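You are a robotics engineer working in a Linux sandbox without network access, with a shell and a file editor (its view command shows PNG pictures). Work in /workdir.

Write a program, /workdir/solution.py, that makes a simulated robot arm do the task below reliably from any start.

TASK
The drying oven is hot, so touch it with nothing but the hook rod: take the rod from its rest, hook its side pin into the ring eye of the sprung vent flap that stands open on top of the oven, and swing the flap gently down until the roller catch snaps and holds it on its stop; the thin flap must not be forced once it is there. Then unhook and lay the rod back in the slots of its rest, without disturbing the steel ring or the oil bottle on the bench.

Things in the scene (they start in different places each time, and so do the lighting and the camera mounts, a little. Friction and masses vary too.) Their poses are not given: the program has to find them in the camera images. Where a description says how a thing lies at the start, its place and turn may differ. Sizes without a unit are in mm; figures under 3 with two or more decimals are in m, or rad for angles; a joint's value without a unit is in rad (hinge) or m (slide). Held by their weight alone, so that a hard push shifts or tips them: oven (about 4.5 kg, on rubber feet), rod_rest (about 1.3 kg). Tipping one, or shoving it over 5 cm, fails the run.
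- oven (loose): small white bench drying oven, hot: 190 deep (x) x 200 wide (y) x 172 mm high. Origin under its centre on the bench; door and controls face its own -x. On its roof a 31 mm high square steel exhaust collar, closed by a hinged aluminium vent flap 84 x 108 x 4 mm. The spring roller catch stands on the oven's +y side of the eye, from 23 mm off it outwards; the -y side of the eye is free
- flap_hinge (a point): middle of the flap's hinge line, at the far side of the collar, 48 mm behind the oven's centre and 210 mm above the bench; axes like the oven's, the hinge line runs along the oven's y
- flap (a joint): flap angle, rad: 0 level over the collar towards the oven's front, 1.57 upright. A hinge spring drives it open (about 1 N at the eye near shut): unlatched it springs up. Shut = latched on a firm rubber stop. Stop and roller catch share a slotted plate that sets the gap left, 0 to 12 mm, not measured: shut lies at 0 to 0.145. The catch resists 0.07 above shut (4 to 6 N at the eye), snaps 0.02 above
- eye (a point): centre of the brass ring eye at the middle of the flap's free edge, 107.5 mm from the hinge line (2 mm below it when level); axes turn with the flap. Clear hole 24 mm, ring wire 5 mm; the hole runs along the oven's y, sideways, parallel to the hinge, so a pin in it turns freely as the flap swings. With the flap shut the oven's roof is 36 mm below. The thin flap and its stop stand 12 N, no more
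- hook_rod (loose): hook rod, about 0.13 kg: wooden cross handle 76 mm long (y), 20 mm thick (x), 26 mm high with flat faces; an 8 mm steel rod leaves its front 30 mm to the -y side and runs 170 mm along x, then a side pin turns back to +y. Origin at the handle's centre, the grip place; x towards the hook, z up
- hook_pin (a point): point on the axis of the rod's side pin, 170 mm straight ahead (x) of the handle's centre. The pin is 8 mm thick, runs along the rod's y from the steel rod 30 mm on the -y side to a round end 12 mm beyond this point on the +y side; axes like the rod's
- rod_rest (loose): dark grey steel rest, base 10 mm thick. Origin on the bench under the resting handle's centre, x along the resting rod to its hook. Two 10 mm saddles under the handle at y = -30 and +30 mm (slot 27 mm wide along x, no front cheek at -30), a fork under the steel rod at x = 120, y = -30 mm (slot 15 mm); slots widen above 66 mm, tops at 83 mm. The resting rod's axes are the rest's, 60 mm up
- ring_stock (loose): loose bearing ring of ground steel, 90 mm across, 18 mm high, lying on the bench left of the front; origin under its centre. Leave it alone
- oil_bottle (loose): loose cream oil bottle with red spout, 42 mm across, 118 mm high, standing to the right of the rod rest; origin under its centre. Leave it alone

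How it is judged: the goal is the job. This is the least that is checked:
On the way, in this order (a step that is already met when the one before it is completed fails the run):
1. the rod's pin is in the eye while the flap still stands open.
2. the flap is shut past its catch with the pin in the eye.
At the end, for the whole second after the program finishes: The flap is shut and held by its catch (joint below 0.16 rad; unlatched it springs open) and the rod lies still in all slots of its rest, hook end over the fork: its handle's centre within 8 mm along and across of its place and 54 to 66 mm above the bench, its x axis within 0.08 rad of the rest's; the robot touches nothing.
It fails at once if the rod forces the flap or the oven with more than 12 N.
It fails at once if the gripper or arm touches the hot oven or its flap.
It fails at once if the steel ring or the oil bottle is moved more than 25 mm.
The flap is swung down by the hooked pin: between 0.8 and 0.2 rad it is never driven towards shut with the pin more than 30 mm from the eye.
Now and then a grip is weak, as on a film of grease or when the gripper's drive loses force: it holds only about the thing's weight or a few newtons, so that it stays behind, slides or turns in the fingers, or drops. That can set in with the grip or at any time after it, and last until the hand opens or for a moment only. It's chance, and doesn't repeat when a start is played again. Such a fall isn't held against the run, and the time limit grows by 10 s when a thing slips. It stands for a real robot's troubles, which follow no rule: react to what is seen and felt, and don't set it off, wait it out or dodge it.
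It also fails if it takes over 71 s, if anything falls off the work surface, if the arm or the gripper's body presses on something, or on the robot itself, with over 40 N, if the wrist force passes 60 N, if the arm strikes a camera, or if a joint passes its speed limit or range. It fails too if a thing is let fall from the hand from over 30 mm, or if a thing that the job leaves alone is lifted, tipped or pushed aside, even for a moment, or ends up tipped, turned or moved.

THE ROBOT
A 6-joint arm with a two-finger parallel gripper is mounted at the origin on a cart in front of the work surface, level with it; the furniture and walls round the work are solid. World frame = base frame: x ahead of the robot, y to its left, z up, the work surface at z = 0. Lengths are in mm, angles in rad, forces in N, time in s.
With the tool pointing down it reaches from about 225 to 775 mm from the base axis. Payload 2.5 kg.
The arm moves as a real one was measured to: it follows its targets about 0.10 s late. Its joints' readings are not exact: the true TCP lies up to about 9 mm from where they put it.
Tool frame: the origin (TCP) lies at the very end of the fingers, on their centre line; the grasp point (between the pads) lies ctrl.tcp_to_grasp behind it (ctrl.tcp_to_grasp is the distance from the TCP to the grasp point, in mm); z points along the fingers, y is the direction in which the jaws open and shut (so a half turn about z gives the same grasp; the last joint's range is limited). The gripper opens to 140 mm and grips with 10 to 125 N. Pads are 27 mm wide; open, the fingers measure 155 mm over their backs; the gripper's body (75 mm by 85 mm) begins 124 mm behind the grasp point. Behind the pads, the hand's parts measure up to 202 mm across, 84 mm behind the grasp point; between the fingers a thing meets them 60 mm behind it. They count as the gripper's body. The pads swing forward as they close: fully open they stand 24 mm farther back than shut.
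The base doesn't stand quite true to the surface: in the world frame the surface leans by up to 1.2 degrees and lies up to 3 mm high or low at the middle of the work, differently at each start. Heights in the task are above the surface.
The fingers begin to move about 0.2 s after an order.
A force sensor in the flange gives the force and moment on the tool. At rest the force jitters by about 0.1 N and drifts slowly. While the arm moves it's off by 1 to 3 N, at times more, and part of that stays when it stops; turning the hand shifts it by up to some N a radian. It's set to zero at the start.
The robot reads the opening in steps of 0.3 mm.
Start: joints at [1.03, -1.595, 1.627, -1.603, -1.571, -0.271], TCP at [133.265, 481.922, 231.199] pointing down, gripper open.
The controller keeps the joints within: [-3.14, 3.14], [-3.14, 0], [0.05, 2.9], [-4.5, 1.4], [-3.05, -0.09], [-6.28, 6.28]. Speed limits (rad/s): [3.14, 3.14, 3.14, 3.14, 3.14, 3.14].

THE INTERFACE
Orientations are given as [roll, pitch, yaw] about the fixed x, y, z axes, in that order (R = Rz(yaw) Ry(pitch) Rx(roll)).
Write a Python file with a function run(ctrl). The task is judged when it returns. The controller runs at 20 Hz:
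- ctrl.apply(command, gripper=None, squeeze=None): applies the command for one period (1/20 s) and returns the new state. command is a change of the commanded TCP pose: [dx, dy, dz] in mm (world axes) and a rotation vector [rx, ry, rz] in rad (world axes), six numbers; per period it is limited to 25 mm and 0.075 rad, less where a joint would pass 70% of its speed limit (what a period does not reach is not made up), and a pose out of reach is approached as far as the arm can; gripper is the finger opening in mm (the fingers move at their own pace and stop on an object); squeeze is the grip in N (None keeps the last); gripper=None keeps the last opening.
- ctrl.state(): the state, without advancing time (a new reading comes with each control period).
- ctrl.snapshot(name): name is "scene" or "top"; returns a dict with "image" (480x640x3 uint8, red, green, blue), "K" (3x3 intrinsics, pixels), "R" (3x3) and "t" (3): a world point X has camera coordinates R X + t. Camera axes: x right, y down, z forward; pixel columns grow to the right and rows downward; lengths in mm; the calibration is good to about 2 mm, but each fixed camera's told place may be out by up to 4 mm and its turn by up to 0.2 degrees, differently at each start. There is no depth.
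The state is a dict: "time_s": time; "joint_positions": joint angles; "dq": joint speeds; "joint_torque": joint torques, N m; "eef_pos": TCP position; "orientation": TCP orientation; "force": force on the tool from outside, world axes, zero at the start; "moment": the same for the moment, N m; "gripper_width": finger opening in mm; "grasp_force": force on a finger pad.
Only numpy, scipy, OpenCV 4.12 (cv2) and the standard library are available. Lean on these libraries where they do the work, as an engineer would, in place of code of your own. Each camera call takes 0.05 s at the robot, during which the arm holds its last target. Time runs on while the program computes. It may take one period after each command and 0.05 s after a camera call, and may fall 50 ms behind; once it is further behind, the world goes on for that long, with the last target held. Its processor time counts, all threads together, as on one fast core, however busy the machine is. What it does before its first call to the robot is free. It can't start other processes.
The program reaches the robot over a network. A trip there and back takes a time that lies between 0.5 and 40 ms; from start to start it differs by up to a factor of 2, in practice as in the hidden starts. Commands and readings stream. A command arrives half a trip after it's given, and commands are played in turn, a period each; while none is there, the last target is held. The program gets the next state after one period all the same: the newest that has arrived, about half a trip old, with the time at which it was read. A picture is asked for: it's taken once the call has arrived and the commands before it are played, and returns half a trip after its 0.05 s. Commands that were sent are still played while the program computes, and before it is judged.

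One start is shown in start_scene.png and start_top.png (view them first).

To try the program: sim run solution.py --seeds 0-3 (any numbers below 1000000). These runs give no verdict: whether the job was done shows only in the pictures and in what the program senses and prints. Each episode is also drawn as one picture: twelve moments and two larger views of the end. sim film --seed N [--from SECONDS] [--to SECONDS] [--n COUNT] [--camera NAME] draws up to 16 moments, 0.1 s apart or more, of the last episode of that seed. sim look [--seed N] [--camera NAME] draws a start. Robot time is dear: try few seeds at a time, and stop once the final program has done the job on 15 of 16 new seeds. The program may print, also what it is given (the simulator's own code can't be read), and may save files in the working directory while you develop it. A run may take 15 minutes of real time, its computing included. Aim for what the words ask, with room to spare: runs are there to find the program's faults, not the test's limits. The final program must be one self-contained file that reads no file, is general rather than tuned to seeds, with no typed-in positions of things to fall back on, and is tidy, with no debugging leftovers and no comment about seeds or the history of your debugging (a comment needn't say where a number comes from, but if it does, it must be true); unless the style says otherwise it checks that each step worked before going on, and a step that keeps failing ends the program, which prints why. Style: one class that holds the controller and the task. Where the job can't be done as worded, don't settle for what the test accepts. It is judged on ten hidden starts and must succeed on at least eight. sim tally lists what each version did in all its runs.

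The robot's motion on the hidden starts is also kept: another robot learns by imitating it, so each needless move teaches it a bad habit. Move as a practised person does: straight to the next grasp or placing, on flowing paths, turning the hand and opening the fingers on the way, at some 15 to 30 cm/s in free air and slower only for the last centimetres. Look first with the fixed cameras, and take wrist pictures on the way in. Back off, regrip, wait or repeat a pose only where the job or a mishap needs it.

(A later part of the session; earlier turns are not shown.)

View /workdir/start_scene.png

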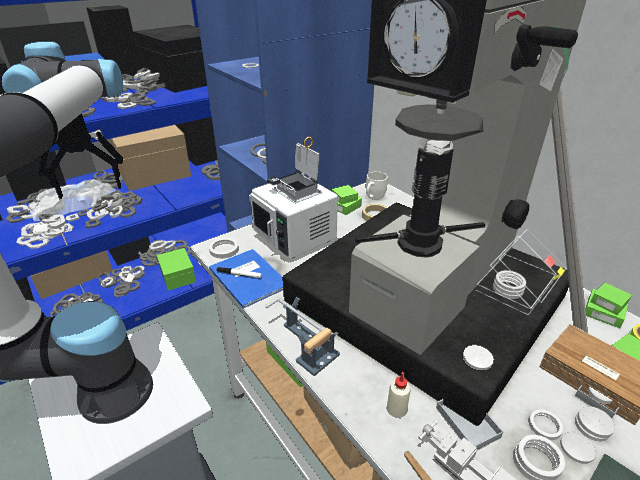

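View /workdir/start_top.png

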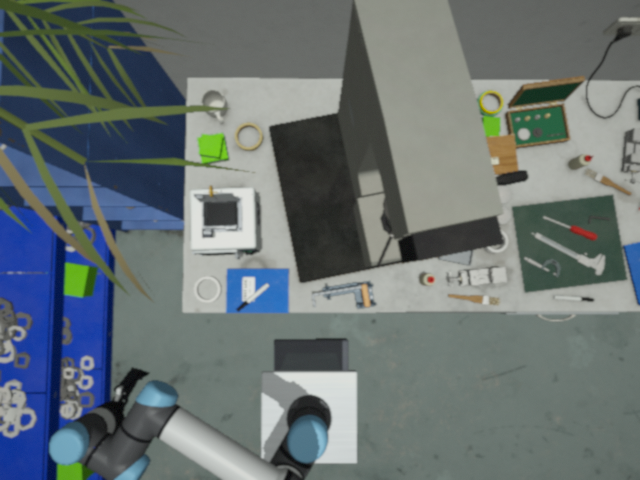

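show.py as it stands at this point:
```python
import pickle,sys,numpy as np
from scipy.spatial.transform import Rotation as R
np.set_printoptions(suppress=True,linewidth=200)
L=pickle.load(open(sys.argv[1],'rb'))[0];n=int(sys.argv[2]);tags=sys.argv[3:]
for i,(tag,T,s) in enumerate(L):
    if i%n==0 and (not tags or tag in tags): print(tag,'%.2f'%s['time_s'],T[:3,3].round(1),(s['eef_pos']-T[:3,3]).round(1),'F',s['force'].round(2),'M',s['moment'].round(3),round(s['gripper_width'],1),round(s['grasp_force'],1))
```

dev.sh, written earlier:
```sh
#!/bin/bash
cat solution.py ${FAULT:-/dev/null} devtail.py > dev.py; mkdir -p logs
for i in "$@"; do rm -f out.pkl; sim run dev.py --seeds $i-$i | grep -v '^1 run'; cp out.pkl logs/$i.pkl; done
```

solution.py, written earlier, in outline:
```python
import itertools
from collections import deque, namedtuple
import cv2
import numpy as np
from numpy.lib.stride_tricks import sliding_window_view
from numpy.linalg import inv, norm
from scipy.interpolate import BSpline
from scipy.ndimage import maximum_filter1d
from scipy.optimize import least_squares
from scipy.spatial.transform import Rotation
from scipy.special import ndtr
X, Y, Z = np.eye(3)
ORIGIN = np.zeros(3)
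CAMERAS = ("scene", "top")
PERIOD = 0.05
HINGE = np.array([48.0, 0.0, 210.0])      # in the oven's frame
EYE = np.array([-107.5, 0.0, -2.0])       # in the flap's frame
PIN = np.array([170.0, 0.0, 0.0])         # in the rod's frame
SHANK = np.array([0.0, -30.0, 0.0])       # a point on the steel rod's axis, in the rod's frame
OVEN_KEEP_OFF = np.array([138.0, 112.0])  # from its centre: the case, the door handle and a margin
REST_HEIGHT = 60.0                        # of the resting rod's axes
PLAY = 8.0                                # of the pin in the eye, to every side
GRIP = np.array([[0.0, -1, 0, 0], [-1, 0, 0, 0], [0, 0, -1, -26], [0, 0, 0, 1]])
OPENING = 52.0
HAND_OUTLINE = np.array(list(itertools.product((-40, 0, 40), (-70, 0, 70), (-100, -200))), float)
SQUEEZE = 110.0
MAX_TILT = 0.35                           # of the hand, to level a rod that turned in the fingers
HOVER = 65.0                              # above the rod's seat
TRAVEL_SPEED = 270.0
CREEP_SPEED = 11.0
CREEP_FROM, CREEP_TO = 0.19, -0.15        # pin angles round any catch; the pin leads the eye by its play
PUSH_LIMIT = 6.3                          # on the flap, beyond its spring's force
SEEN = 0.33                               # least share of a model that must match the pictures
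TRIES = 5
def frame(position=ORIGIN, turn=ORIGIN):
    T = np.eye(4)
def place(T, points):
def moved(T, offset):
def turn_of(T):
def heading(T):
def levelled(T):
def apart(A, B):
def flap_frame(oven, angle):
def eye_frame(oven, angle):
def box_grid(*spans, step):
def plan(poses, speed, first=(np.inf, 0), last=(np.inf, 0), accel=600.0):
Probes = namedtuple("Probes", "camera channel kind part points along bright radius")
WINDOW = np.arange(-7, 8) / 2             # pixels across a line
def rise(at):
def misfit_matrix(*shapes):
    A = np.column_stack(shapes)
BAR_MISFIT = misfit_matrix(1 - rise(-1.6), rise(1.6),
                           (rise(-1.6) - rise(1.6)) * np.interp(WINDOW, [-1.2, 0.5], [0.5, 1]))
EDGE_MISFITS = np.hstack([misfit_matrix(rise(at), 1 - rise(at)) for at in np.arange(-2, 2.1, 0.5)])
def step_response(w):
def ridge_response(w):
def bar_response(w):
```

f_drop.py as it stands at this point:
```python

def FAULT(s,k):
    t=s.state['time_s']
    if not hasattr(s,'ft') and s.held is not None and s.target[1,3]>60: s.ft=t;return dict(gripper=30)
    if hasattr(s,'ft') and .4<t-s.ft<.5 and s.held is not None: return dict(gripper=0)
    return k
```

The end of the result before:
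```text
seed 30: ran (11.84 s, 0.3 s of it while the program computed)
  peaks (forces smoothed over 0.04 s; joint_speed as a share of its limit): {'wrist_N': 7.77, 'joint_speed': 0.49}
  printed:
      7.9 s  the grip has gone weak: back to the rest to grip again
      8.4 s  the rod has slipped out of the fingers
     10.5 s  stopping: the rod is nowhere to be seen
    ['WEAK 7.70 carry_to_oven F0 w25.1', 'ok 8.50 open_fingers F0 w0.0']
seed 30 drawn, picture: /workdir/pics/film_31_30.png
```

```bash
cd /workdir; sim film --seed 30 --from 7.5 --to 9 --n 12
```

View /workdir/pics/film_31_30.png

```text
picture: /workdir/pics/part_0_30.png
```

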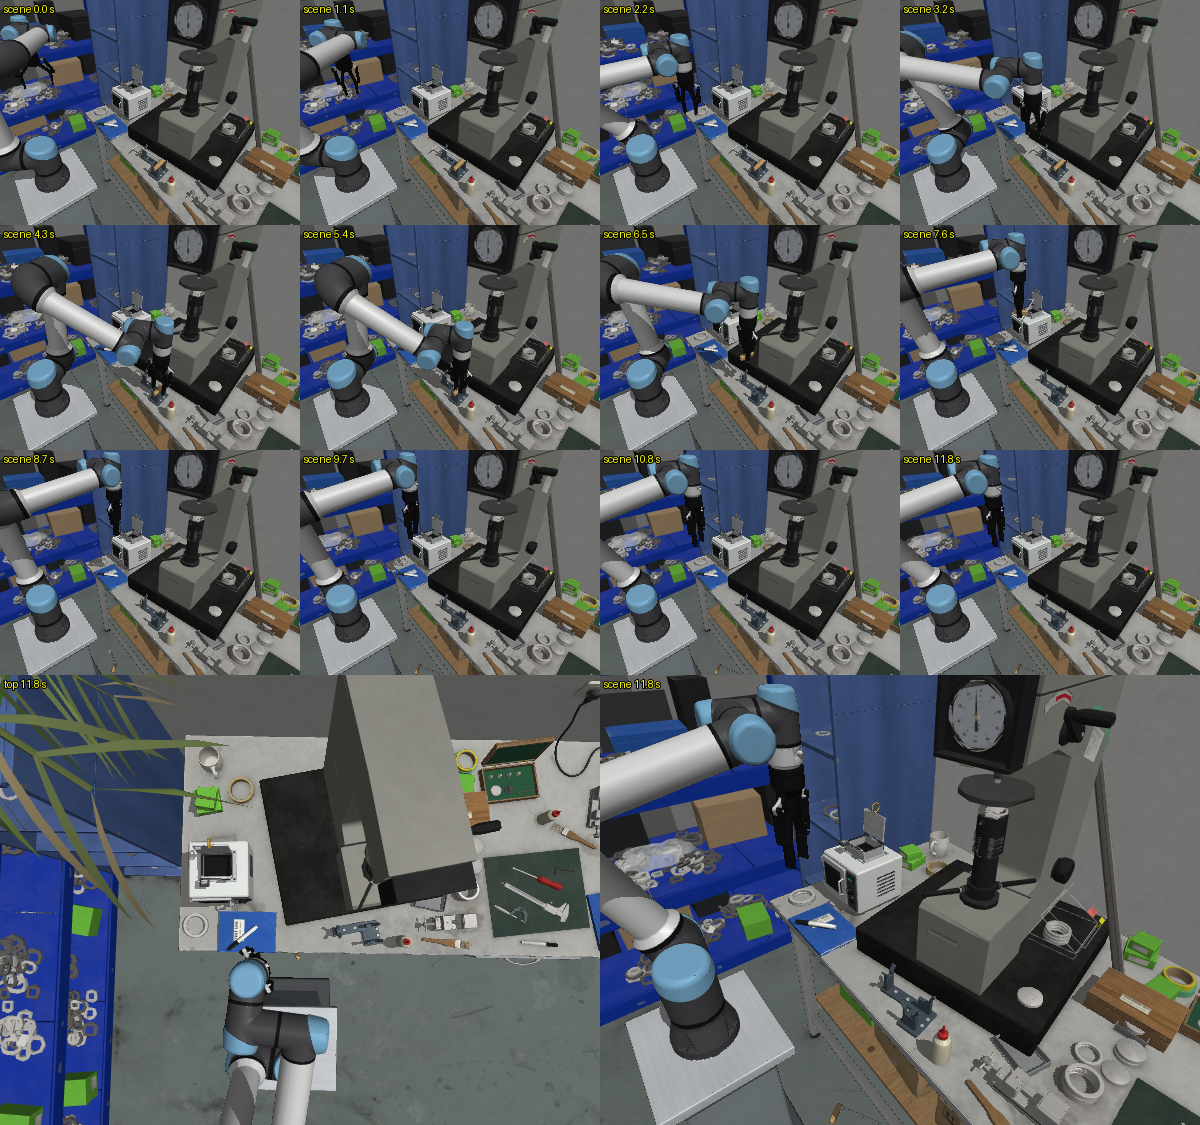

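```bash
cd /workdir; sed -i 's/s.target\[1,3\]>60/s.target[1,3]>-130/' f_drop.py; FAULT=f_drop.py ./dev.sh 31;  sed -i 's/s.target\[1,3\]>-130/s.shut and s.target[1,3]<40/' f_drop.py; FAULT=f_drop.py ./dev.sh 32
```

```text
seed 31: ran (11.28 s, 0.27 s of it while the program computed)
  peaks (forces smoothed over 0.04 s; joint_speed as a share of its limit): {'wrist_N': 8.06, 'joint_speed': 0.39}
  printed:
      7.4 s  the grip has gone weak: back to the rest to grip again
      7.9 s  the rod has slipped out of the fingers
     10.0 s  stopping: the rod is nowhere to be seen
    ['WEAK 7.22 carry_to_oven F0 w27.6', 'ok 7.97 open_fingers F0 w0.0']
seed 31 drawn, picture: /workdir/pics/film_32_31.png
seed 32: ran (48.51 s, 0.63 s of it while the program computed)
  peaks (forces smoothed over 0.04 s; joint_speed as a share of its limit): {'wrist_N': 17.75, 'joint_speed': 0.48}
  printed:
      8.6 s  held pin [-2.2 -9.4 31.4] roll 1.24 ag 0.56
      8.6 s  the rod has slipped in the fingers: back to the rest to grip again
     11.7 s  held pin [9.5 1.5 1.2] roll 0.01 ag 0.51
     13.4 s  seat off [-0.7  0.5  1.4] [ 0.016 -0.001  0.002] ag 0.50
     13.4 s  seat off [-0.7  0.5  1.4] [ 0.016 -0.001  0.002] ag 0.50
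     18.2 s  held pin [ -1.6 -16.5  27.9] roll 1.49 ag 0.61
     18.2 s  the rod has slipped in the fingers: back to the rest to grip again
     21.3 s  held pin [ 9.   1.5 -1.5] roll 0.05 ag 0.53
     22.8 s  seat off [-0.3  0.1  1.9] [ 0.015 -0.     0.005] ag 0.51
     22.8 s  seat off [-0.3  0.1  1.9] [ 0.015 -0.     0.005] ag 0.51
     27.3 s  held pin [ -1.5 -16.9  30.4] roll 1.49 ag 0.61
     27.3 s  the rod has slipped in the fingers: back to the rest to grip again
     30.3 s  held pin [ 8.7  1.1 -0.1] roll 0.03 ag 0.53
     32.0 s  seat off [0.6 0.  1.5] [ 0.017 -0.001  0.003] ag 0.51
     32.0 s  seat off [0.6 0.  1.5] [ 0.017 -0.001  0.003] ag 0.51
     36.5 s  held pin [ -1.5 -17.   30.8] roll 1.50 ag 0.63
     36.5 s  the rod has slipped in the fingers: back to the rest to grip again
     39.6 s  held pin [8.7 1.3 0.3] roll 0.03 ag 0.53
     40.4 s  the rod sits on top of a slot: lifting it again
     41.1 s  held pin [ 9.2  0.9 -0.8] roll 0.02 ag 0.53
     41.6 s  the rod sits on top of a slot: lifting it again
     42.3 s  held pin [ 9.3  1.  -0.9] roll 0.02 ag 0.53
     43.8 s  seat off [-0.3  0.6  1.8] [0.011 0.001 0.005] ag 0.51
     43.8 s  seat off [-0.3  0.6  1.8] [0.011 0.001 0.005] ag 0.51
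     45.5 s  the grip has gone weak: back to the rest to grip again
     45.7 s  held pin [ 8.9  0.7 -0.3] roll 0.03 ag 0.49
     47.1 s  seat off [0.7 0.3 1.1] [ 0.018 -0.001  0.006] ag 0.50
     47.1 s  stopping: the job is not done after 5 tries
    ['WEAK 14.69 carry_to_oven F44 w19.1', 'ok 14.84 carry_to_oven F107 w18.0', 'WEAK 45.27 carry_to_oven F43 w19.1', 'ok 46.74 open_fingers F30 w19.4']
seed 32 drawn, picture: /workdir/pics/film_33_32.png
```

```bash
cd /workdir; cat > lv.py <<'E'
from solution import *
import pickle,sys
np.set_printoptions(suppress=True,linewidth=200)
def mk(p):
    o={}
    for c in p:
        v=make_view({'image':p[c]['image'],'K':np.eye(3),'R':np.eye(3),'t':np.zeros(3)});v.update(p[c]);o[c]=v
    return o
def draw(V,groups,parts,c,r,f):
    out=[]
    for n in CAMERAS:
        v=V[n];u0=project(v,c).astype(int)-r
        im=cv2.resize(cv2.copyMakeBorder(v['image'],200,200,200,200,0)[u0[1]+200:u0[1]+200+2*r,u0[0]+200:u0[0]+200+2*r,::-1],None,fx=f,fy=f,interpolation=cv2.INTER_CUBIC)
        for g in groups:
            if g.camera==n:
                for p in sight(v,g,parts[g.part])[0]: cv2.circle(im,tuple(((p-u0+.5)*f).astype(int).tolist()),1,(0,0,255),-1)
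        out.append(im)
    return np.hstack(out)
if __name__=='__main__':
    L,P,I=pickle.load(open('logs/32.pkl','rb'))
    tag,t,p,h=P[1];V=shifted(mk(p),I['oven_shifts']);E=h@inv(GRIP);R=track_rod(V,E)
    for roll in (0,.25,.5,1,1.25,1.5):
        T=E@frame(turn=roll*X);mv=box_grid((-15,15),(-15,15),(-33,30),step=3);s=support(V,rod_lines(V,T),{'rod':T},mv);print(roll,s.max(),mv[s.argmax()])
    a=draw(V,rod_lines(V,R),{'rod':R},place(E,100*X),55,8)
    L,P,I=pickle.load(open('logs/31.pkl','rb'))
    b=np.hstack([cv2.resize(P[-1][2][c]['image'][:,:,::-1],(880,660)) for c in CAMERAS])
    cv2.imwrite('z.png',np.vstack([a,b]))
E
python3 lv.py; python3 show.py logs/32.pkl 1 lay_down | awk '$2>39.6 && $2<41.8'
```

View /workdir/z.png

```text
0 0.65618336 [ 0. 12.  0.]
0.25 0.6122815 [ 0. 12.  9.]
0.5 0.5683862 [ 0.  6. 18.]
1 0.6060506 [-3. -6. 30.]
1.25 0.67652166 [-3. -9. 30.]
1.5 0.67095494 [ -3. -15.  30.]
lay_down 39.73 [ 422.  -222.8   89.6] [-0.1  0.4  1.1] F [-1.85  1.88 -0.31] M [-0.053  0.026  0.037] 18.0 107.0
lay_down 39.77 [ 422.1 -223.5   87.5] [-0.1  0.9  2.8] F [-1.94  2.15 -0.1 ] M [-0.05   0.011  0.035] 18.0 107.0
lay_down 39.83 [ 422.2 -224.5   84.1] [-0.2  1.4  4.8] F [-1.95  2.32  0.04] M [-0.042  0.022  0.036] 18.0 107.0
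lay_down 39.88 [ 422.4 -225.5   80. ] [-0.2  1.7  6.6] F [-2.2   2.58 -0.24] M [-0.042  0.008  0.041] 18.0 107.0
lay_down 39.92 [ 422.6 -226.5   75.6] [-0.3  1.9  7.7] F [-2.64  1.92 -0.36] M [-0.057  0.012  0.03 ] 18.0 107.0
lay_down 39.98 [ 422.7 -227.4   71.2] [-0.3  1.7  8.2] F [-2.87  1.78 -0.42] M [-0.07  -0.003  0.029] 18.0 107.0
lay_down 40.02 [ 422.8 -228.1   66.8] [-0.2  1.5  8.4] F [-2.15  2.13 -1.18] M [-0.067 -0.008  0.036] 18.0 107.0
lay_down 40.08 [ 423.  -228.8   62.3] [-0.2  1.4  8.4] F [-1.78  2.07 -0.56] M [-0.066 -0.002  0.035] 18.0 107.0
lay_down 40.12 [ 423.  -229.3   57.9] [-0.2  1.2  8.4] F [-1.83  2.59 -0.36] M [-0.068 -0.004  0.039] 18.0 107.0
lay_down 40.17 [ 423.1 -229.8   53.4] [-0.2  1.1  8.4] F [-2.16  1.89 -0.23] M [-0.068 -0.009  0.036] 18.0 107.0
lay_down 40.23 [ 423.2 -230.2   48.9] [-0.2  0.9  8.5] F [-1.98  1.72 -0.94] M [-0.06  -0.013  0.034] 18.0 107.0
lay_down 40.27 [ 423.2 -230.5   44.4] [-0.1  0.7  8.5] F [-1.74  1.76 -0.98] M [-0.058 -0.024  0.034] 18.0 107.0
lay_down 40.33 [ 423.3 -230.7   40. ] [-0.1  0.6  8.4] F [-2.07  2.15 -0.44] M [-0.063 -0.017  0.034] 18.0 107.0
lay_down 40.38 [ 423.3 -230.8   36. ] [0.3 0.4 8.5] F [-4.98  6.94  8.49] M [ 1.931  0.696 -0.266] 18.0 108.2
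lay_down 40.42 [ 423.6 -230.5   44.5] [-0.2 -0.  -4.2] F [-1.82  2.44 -4.46] M [ 0.101 -0.031  0.025] 18.0 108.2
lay_down 40.48 [ 423.6 -230.5   45.7] [-0.7  0.5 -5.5] F [-2.45  2.25 -2.67] M [0.002 0.048 0.027] 18.0 108.2
lay_down 40.52 [ 423.5 -230.6   48. ] [-0.3  0.4 -4.8] F [-2.3   4.58 -1.23] M [ 0.623  0.092 -0.045] 18.0 108.2
lay_down 40.58 [ 423.5 -230.7   51.5] [-0.1  0.4 -5.8] F [-2.09  3.67 -1.94] M [ 0.474  0.084 -0.025] 18.0 108.2
lay_down 40.62 [ 423.5 -230.8   55.7] [-0.1  0.4 -7.2] F [-1.74  2.52 -1.66] M [-0.063 -0.006  0.049] 18.0 108.2
lay_down 40.67 [ 423.4 -230.9   60.1] [-0.   0.3 -8. ] F [-2.12  2.13 -1.64] M [-0.055 -0.011  0.039] 18.0 108.2
lay_down 40.73 [ 423.4 -230.9   63.7] [-0.   0.2 -7.6] F [-1.88  2.01 -1.43] M [-0.046 -0.     0.032] 18.0 108.2
lay_down 40.77 [ 423.4 -231.    66.2] [ 0.   0.2 -6.1] F [-2.05  2.04 -0.74] M [-0.054 -0.004  0.036] 18.0 108.2
lay_down 40.83 [ 423.3 -231.    67.3] [ 0.1  0.  -3.9] F [-2.24  1.95 -0.55] M [-0.052 -0.017  0.034] 18.0 108.2
lay_down 40.88 [ 423.3 -231.    67.6] [ 0.1 -0.  -2. ] F [-2.15  2.04 -0.21] M [-0.059 -0.016  0.034] 18.0 108.2
lay_down 40.92 [ 423.3 -231.    67.6] [ 0.1 -0.  -0.7] F [-1.84  2.06 -0.53] M [-0.06  -0.002  0.035] 18.0 108.2
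lay_down 40.98 [ 423.3 -231.    67.6] [ 0.  -0.  -0.3] F [-1.76  2.03 -1.03] M [-0.054 -0.005  0.04 ] 18.0 108.2
lay_down 41.02 [ 423.3 -231.    67.6] [ 0.   0.  -0.1] F [-1.8   2.03 -1.19] M [-0.053 -0.008  0.034] 18.0 108.2
lay_down 41.19 [ 423.3 -231.1   66.4] [-0.   0.1  1.1] F [-1.86  1.87 -1.15] M [-0.044 -0.003  0.039] 18.0 108.2
lay_down 41.24 [ 423.3 -231.1   64.1] [0.  0.  2.9] F [-1.95  2.47 -0.79] M [-0.048 -0.011  0.036] 18.0 108.2
lay_down 41.29 [ 423.3 -231.2   60.6] [0.1 0.1 5.1] F [-1.99  1.76 -0.54] M [-0.042 -0.011  0.034] 18.0 108.2
lay_down 41.34 [ 423.3 -231.3   56.4] [0.1 0.1 6.9] F [-1.87  2.62 -0.35] M [-0.059 -0.021  0.035] 18.0 108.2
lay_down 41.39 [ 423.3 -231.3   51.9] [0.1 0.1 7.9] F [-1.89  1.94 -0.25] M [-0.06  -0.027  0.031] 18.0 108.2
lay_down 41.44 [ 423.3 -231.4   47.4] [0.1 0.1 8.4] F [-2.52  2.09 -0.7 ] M [-0.063 -0.021  0.035] 18.0 108.2
lay_down 41.49 [ 423.3 -231.4   42.9] [0.  0.1 8.5] F [-2.27  1.92 -0.67] M [-0.064 -0.022  0.035] 18.0 108.2
lay_down 41.54 [ 423.3 -231.4   38.6] [0.  0.1 8.3] F [-3.09  6.24  4.35] M [ 1.341  0.47  -0.142] 18.0 108.8
lay_down 41.59 [ 423.3 -231.3   46.9] [ 0.4 -0.1 -3.4] F [-0.19  1.6  -5.08] M [-0.046 -0.351  0.006] 18.0 108.6
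lay_down 41.64 [ 423.3 -231.3   48.2] [-0.5  0.5 -5.1] F [-2.07  2.98 -2.65] M [0.145 0.092 0.029] 18.0 108.6
lay_down 41.69 [ 423.3 -231.3   50.4] [-0.3  0.4 -4.7] F [-2.25  3.72 -1.3 ] M [ 0.584  0.093 -0.036] 18.0 108.6
lay_down 41.74 [ 423.3 -231.4   53.9] [-0.1  0.3 -5.8] F [-2.55  1.85 -1.01] M [-0.08  -0.023  0.026] 18.0 108.6
lay_down 41.79 [ 423.3 -231.4   58.1] [-0.1  0.2 -7.2] F [-1.82  2.23 -2.04] M [-0.056  0.002  0.032] 18.0 108.6
```

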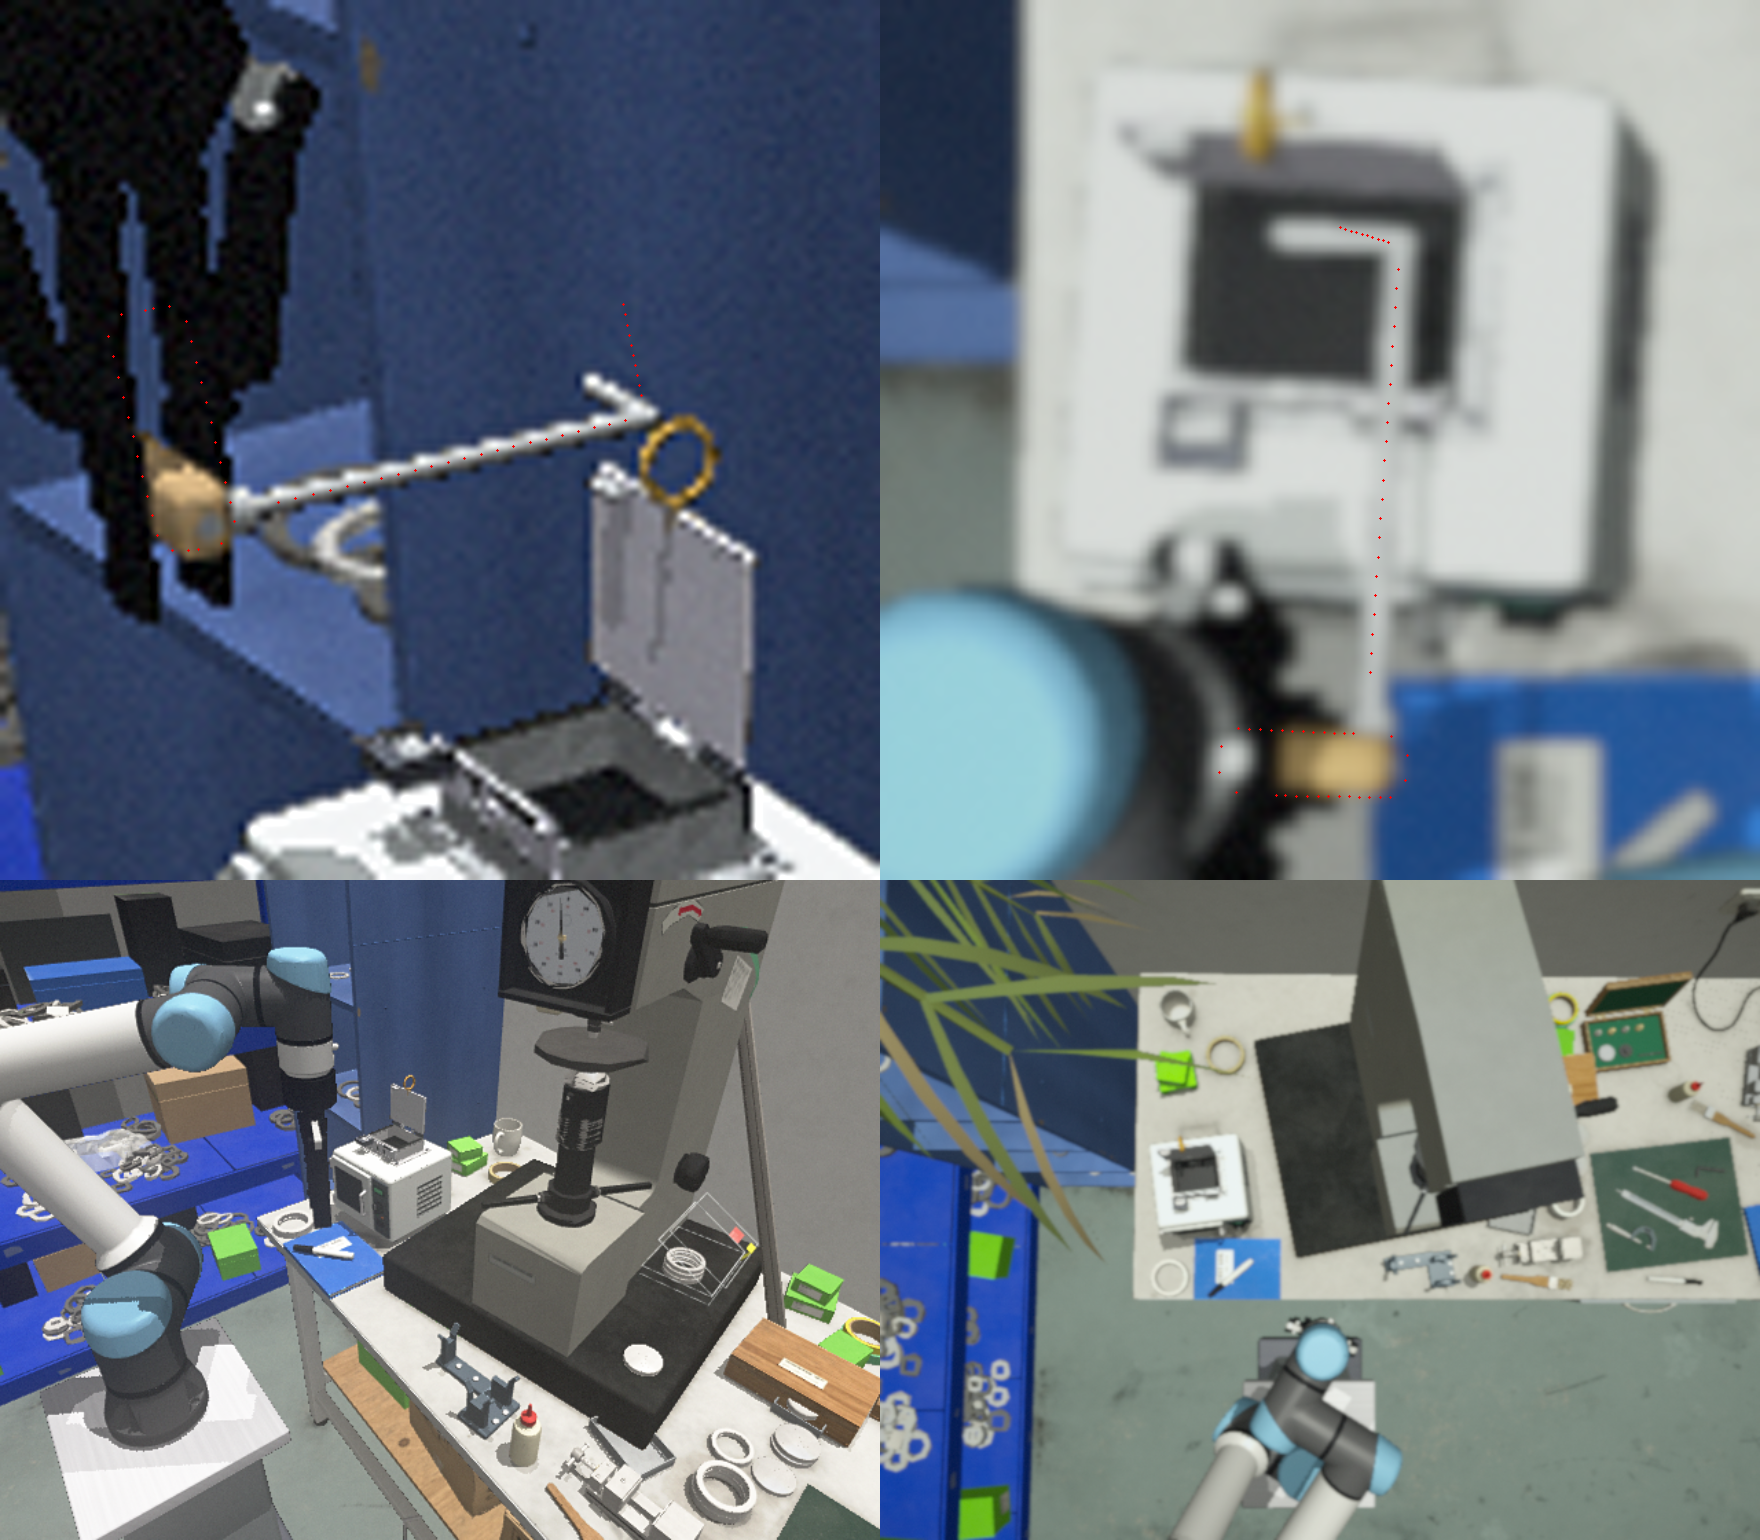

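```bash
cd /workdir; python3 show.py logs/32.pkl 1 close_fingers carry_to_oven | awk '$2<6'; python3 show.py logs/32.pkl 1 lay_down open_fingers| awk '$2>12.2 && $2<13.4'; sim film --seed 31 --from 7.1 --to 8.2 --n 12
```

```text
close_fingers 4.43 [ 421.4 -222.4   25.8] [-0.1  0.1  0.4] F [-2.6   1.89 -0.11] M [-0.047 -0.024  0.027] 51.9 0.0
close_fingers 4.48 [ 421.4 -222.4   25.8] [-0.   0.1  0.1] F [-2.45  1.94  0.37] M [-0.041 -0.031  0.025] 51.9 0.0
close_fingers 4.53 [ 421.4 -222.4   25.8] [-0.  0. -0.] F [-2.28  1.69  0.13] M [-0.048 -0.026  0.029] 51.9 0.0
close_fingers 4.58 [ 421.4 -222.4   25.8] [0. 0. 0.] F [-2.58  1.65  0.25] M [-0.028 -0.02   0.029] 51.9 0.0
close_fingers 4.63 [ 421.4 -222.4   25.8] [0. 0. 0.] F [-2.47  1.98  0.17] M [-0.043 -0.023  0.035] 44.2 0.0
close_fingers 4.68 [ 421.4 -222.4   25.8] [ 0. -0.  0.] F [-2.19  2.06  0.24] M [-0.053 -0.028  0.026] 36.5 0.0
close_fingers 4.73 [ 421.4 -222.4   25.8] [ 0. -0.  0.] F [-2.49  2.18 -0.27] M [-0.034 -0.017  0.022] 34.2 0.0
close_fingers 4.78 [ 421.4 -222.4   25.8] [ 0. -0. -0.] F [-1.99  0.99  0.08] M [-0.315 -0.094  0.049] 32.2 0.5
close_fingers 4.83 [ 421.5 -222.9   25.8] [0.  0.3 0.1] F [-2.22  0.71 -0.01] M [-0.449 -0.128  0.047] 30.2 0.7
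close_fingers 4.88 [ 421.7 -223.8   25.8] [-0.1  0.9  0.2] F [-2.28  1.24  0.78] M [-0.27  -0.041  0.039] 28.2 0.4
close_fingers 4.93 [ 421.8 -224.2   25.8] [-0.   0.7  0.2] F [-2.05  0.64  0.97] M [-0.305 -0.06   0.041] 26.2 0.3
close_fingers 4.98 [ 421.9 -224.8   25.8] [-0.1  0.6  0.2] F [-2.04  0.64  0.8 ] M [-0.409 -0.075  0.051] 24.2 0.5
close_fingers 5.03 [ 422.  -225.5   25.8] [-0.1  0.8  0.2] F [-2.23  0.79  1.15] M [-0.403 -0.082  0.043] 22.2 0.5
close_fingers 5.08 [ 422.  -225.5   25.8] [0.  0.2 0.2] F [-2.24  1.32  2.03] M [-0.194 -0.038  0.032] 20.2 1.2
close_fingers 5.13 [ 422.  -225.5   25.8] [ 0.3 -0.1  0.5] F [-2.86  3.68  8.56] M [0.497 0.312 0.019] 18.2 106.9
carry_to_oven 5.18 [ 422.  -225.5   27.1] [ 0.3 -0.1 -0.8] F [-2.72  3.31  6.89] M [0.413 0.154 0.016] 18.2 106.9
carry_to_oven 5.23 [ 422.  -225.5   29.3] [ 0.1 -0.  -2.8] F [-2.29  1.87 -1.96] M [-0.056 -0.047  0.003] 18.2 107.0
carry_to_oven 5.28 [ 422.  -225.5   32.8] [-0.1  0.1 -5.1] F [-1.58  2.21 -1.97] M [-0.046 -0.192 -0.046] 18.2 107.0
carry_to_oven 5.33 [ 422.  -225.5   37.1] [-0.1  0.2 -7. ] F [-2.39  1.9  -2.48] M [-0.045 -0.166 -0.023] 18.2 107.0
carry_to_oven 5.38 [ 422.  -225.5   41.6] [-0.1  0.1 -8.1] F [-2.18  1.98 -1.85] M [-0.067 -0.013  0.026] 18.2 107.0
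carry_to_oven 5.43 [ 422.  -225.5   46.3] [-0.1  0.1 -8.8] F [-1.88  1.81 -1.4 ] M [-0.075 -0.028  0.036] 18.2 107.0
carry_to_oven 5.48 [ 422.  -225.5   51.9] [-0.1  0.1 -9.9] F [-2.84  2.32 -1.14] M [-0.069 -0.033  0.034] 18.2 107.0
carry_to_oven 5.53 [ 422.  -225.5   58.7] [ -0.1   0.1 -11.7] F [-2.44  2.45 -2.01] M [-0.07  -0.03   0.028] 18.2 107.0
carry_to_oven 5.58 [ 422.  -225.5   67.1] [ -0.1   0.1 -14.2] F [-2.48  2.02 -2.25] M [-0.059 -0.022  0.033] 18.2 107.0
carry_to_oven 5.63 [ 422.  -225.5   76.9] [ -0.2   0.1 -17. ] F [-1.99  1.64 -1.76] M [-0.069 -0.015  0.03 ] 18.2 107.0
carry_to_oven 5.68 [ 422.  -224.7   88.1] [ -0.1  -0.7 -19.7] F [-1.85  1.03 -2.06] M [-0.102 -0.02   0.029] 18.2 107.0
carry_to_oven 5.73 [ 422.  -221.3   99.7] [ -0.1  -3.7 -21.4] F [-2.29  1.08 -1.84] M [-0.21  -0.021  0.042] 18.2 107.0
carry_to_oven 5.78 [ 422.  -214.8  110.8] [ -0.   -8.5 -21.7] F [-2.28  0.11 -0.95] M [-0.301 -0.017  0.025] 18.2 107.0
carry_to_oven 5.83 [ 422.  -206.   120.9] [  0.1 -13.5 -20.5] F [-1.37 -0.37 -0.4 ] M [-0.327 -0.018  0.036] 18.2 107.0
carry_to_oven 5.88 [ 421.9 -196.2  130.2] [  0.2 -16.9 -19. ] F [-1.96  0.57 -0.54] M [-0.25  -0.012  0.031] 18.2 107.0
carry_to_oven 5.93 [ 421.9 -185.9  138.9] [  0.2 -18.7 -17.7] F [-2.76  0.91 -1.62] M [-0.164 -0.009  0.026] 18.2 107.0
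carry_to_oven 5.98 [ 421.9 -175.3  147.3] [  0.3 -19.8 -16.7] F [-1.48  2.42 -0.61] M [-0.122 -0.008  0.033] 18.2 107.0
lay_down 12.22 [ 423.1 -231.1   48.5] [-0.1  0.6  8.5] F [-2.58  1.62 -0.9 ] M [-0.07  -0.021  0.025] 18.2 107.0
lay_down 12.28 [ 423.2 -231.4   44. ] [-0.1  0.6  8.5] F [-2.55  1.62 -0.62] M [-0.056 -0.033  0.027] 18.2 107.0
lay_down 12.32 [ 423.2 -231.6   39.5] [-0.1  0.4  8.5] F [-2.17  1.45 -0.72] M [-0.064 -0.026  0.035] 18.2 107.0
lay_down 12.38 [ 423.3 -231.7   35.4] [-0.1  0.3  8.2] F [-1.69  1.67 -0.45] M [-0.06  -0.015  0.034] 18.2 107.0
lay_down 12.43 [ 423.3 -231.8   32. ] [-0.1  0.3  7.2] F [-2.06  2.32 -0.97] M [-0.062 -0.023  0.04 ] 18.2 107.0
lay_down 12.47 [ 423.3 -231.8   29.9] [-0.1  0.2  5.3] F [-1.9   1.84 -1.05] M [-0.061 -0.013  0.029] 18.2 107.0
lay_down 12.53 [ 423.3 -231.8   28.9] [-0.2  0.2  3.3] F [-2.22  1.57 -1.41] M [-0.058 -0.017  0.02 ] 18.2 107.0
lay_down 12.57 [ 423.3 -231.8   28.4] [-0.1  0.1  1.9] F [-2.33  1.67 -1.11] M [-0.069 -0.028  0.016] 18.2 107.0
lay_down 12.62 [ 423.3 -231.8   28. ] [-0.1  0.1  1.1] F [-2.53  2.18 -0.89] M [-0.059 -0.037  0.011] 18.2 107.0
lay_down 12.68 [ 423.3 -231.8   27.6] [-0.1  0.1  0.7] F [-2.11  2.09 -0.75] M [-0.067 -0.031  0.038] 18.2 107.0
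lay_down 12.72 [ 423.3 -231.8   27.2] [-0.1  0.1  0.7] F [-2.32  2.15 -0.71] M [-0.058 -0.025  0.035] 18.2 107.0
lay_down 12.78 [ 423.3 -231.8   26.8] [-0.1  0.1  0.7] F [-1.9   2.2  -0.56] M [-0.049 -0.03   0.031] 18.2 107.0
lay_down 12.82 [ 423.3 -231.8   26.4] [-0.   0.1  0.7] F [-1.79  2.39 -1.07] M [-0.053 -0.027  0.04 ] 18.2 107.0
lay_down 12.88 [ 423.3 -231.8   26. ] [-0.   0.1  0.7] F [-2.13  2.35 -0.85] M [-0.059 -0.025  0.043] 18.2 107.0
lay_down 12.93 [ 423.3 -231.8   25.6] [-0.   0.   0.7] F [-3.2   3.67  6.57] M [0.31  0.397 0.042] 18.2 107.8
lay_down 12.97 [ 423.3 -231.8   26.3] [ 0.2 -0.2 -0. ] F [-3.55  3.44 10.58] M [0.482 0.593 0.039] 18.2 108.2
open_fingers 13.03 [ 423.3 -231.8   26.3] [ 0.2 -0.2  0.1] F [-1.22  1.8   2.41] M [-0.164 -0.134  0.055] 18.2 107.7
open_fingers 13.07 [ 423.3 -231.8   26.3] [ 0.1 -0.1  0.1] F [-1.68  1.75  0.94] M [-0.126 -0.036  0.057] 18.2 107.4
open_fingers 13.12 [ 423.3 -231.8   26.3] [ 0.1 -0.1  0.1] F [-1.68  1.95  1.07] M [-0.096 -0.007  0.051] 18.2 107.3
open_fingers 13.18 [ 423.3 -231.8   26.3] [ 0.1 -0.1  0.1] F [-1.87  1.79  0.93] M [-0.088  0.001  0.012] 18.2 107.3
open_fingers 13.22 [ 423.3 -231.8   26.3] [ 0. -0.  0.] F [-1.92  2.01  0.14] M [-0.03  -0.011  0.033] 25.9 0.0
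open_fingers 13.28 [ 423.3 -231.8   26.3] [ 0. -0. -0.] F [-1.97  2.06  0.07] M [-0.034 -0.012  0.039] 38.5 0.0
picture: /workdir/pics/part_1_31.png
```

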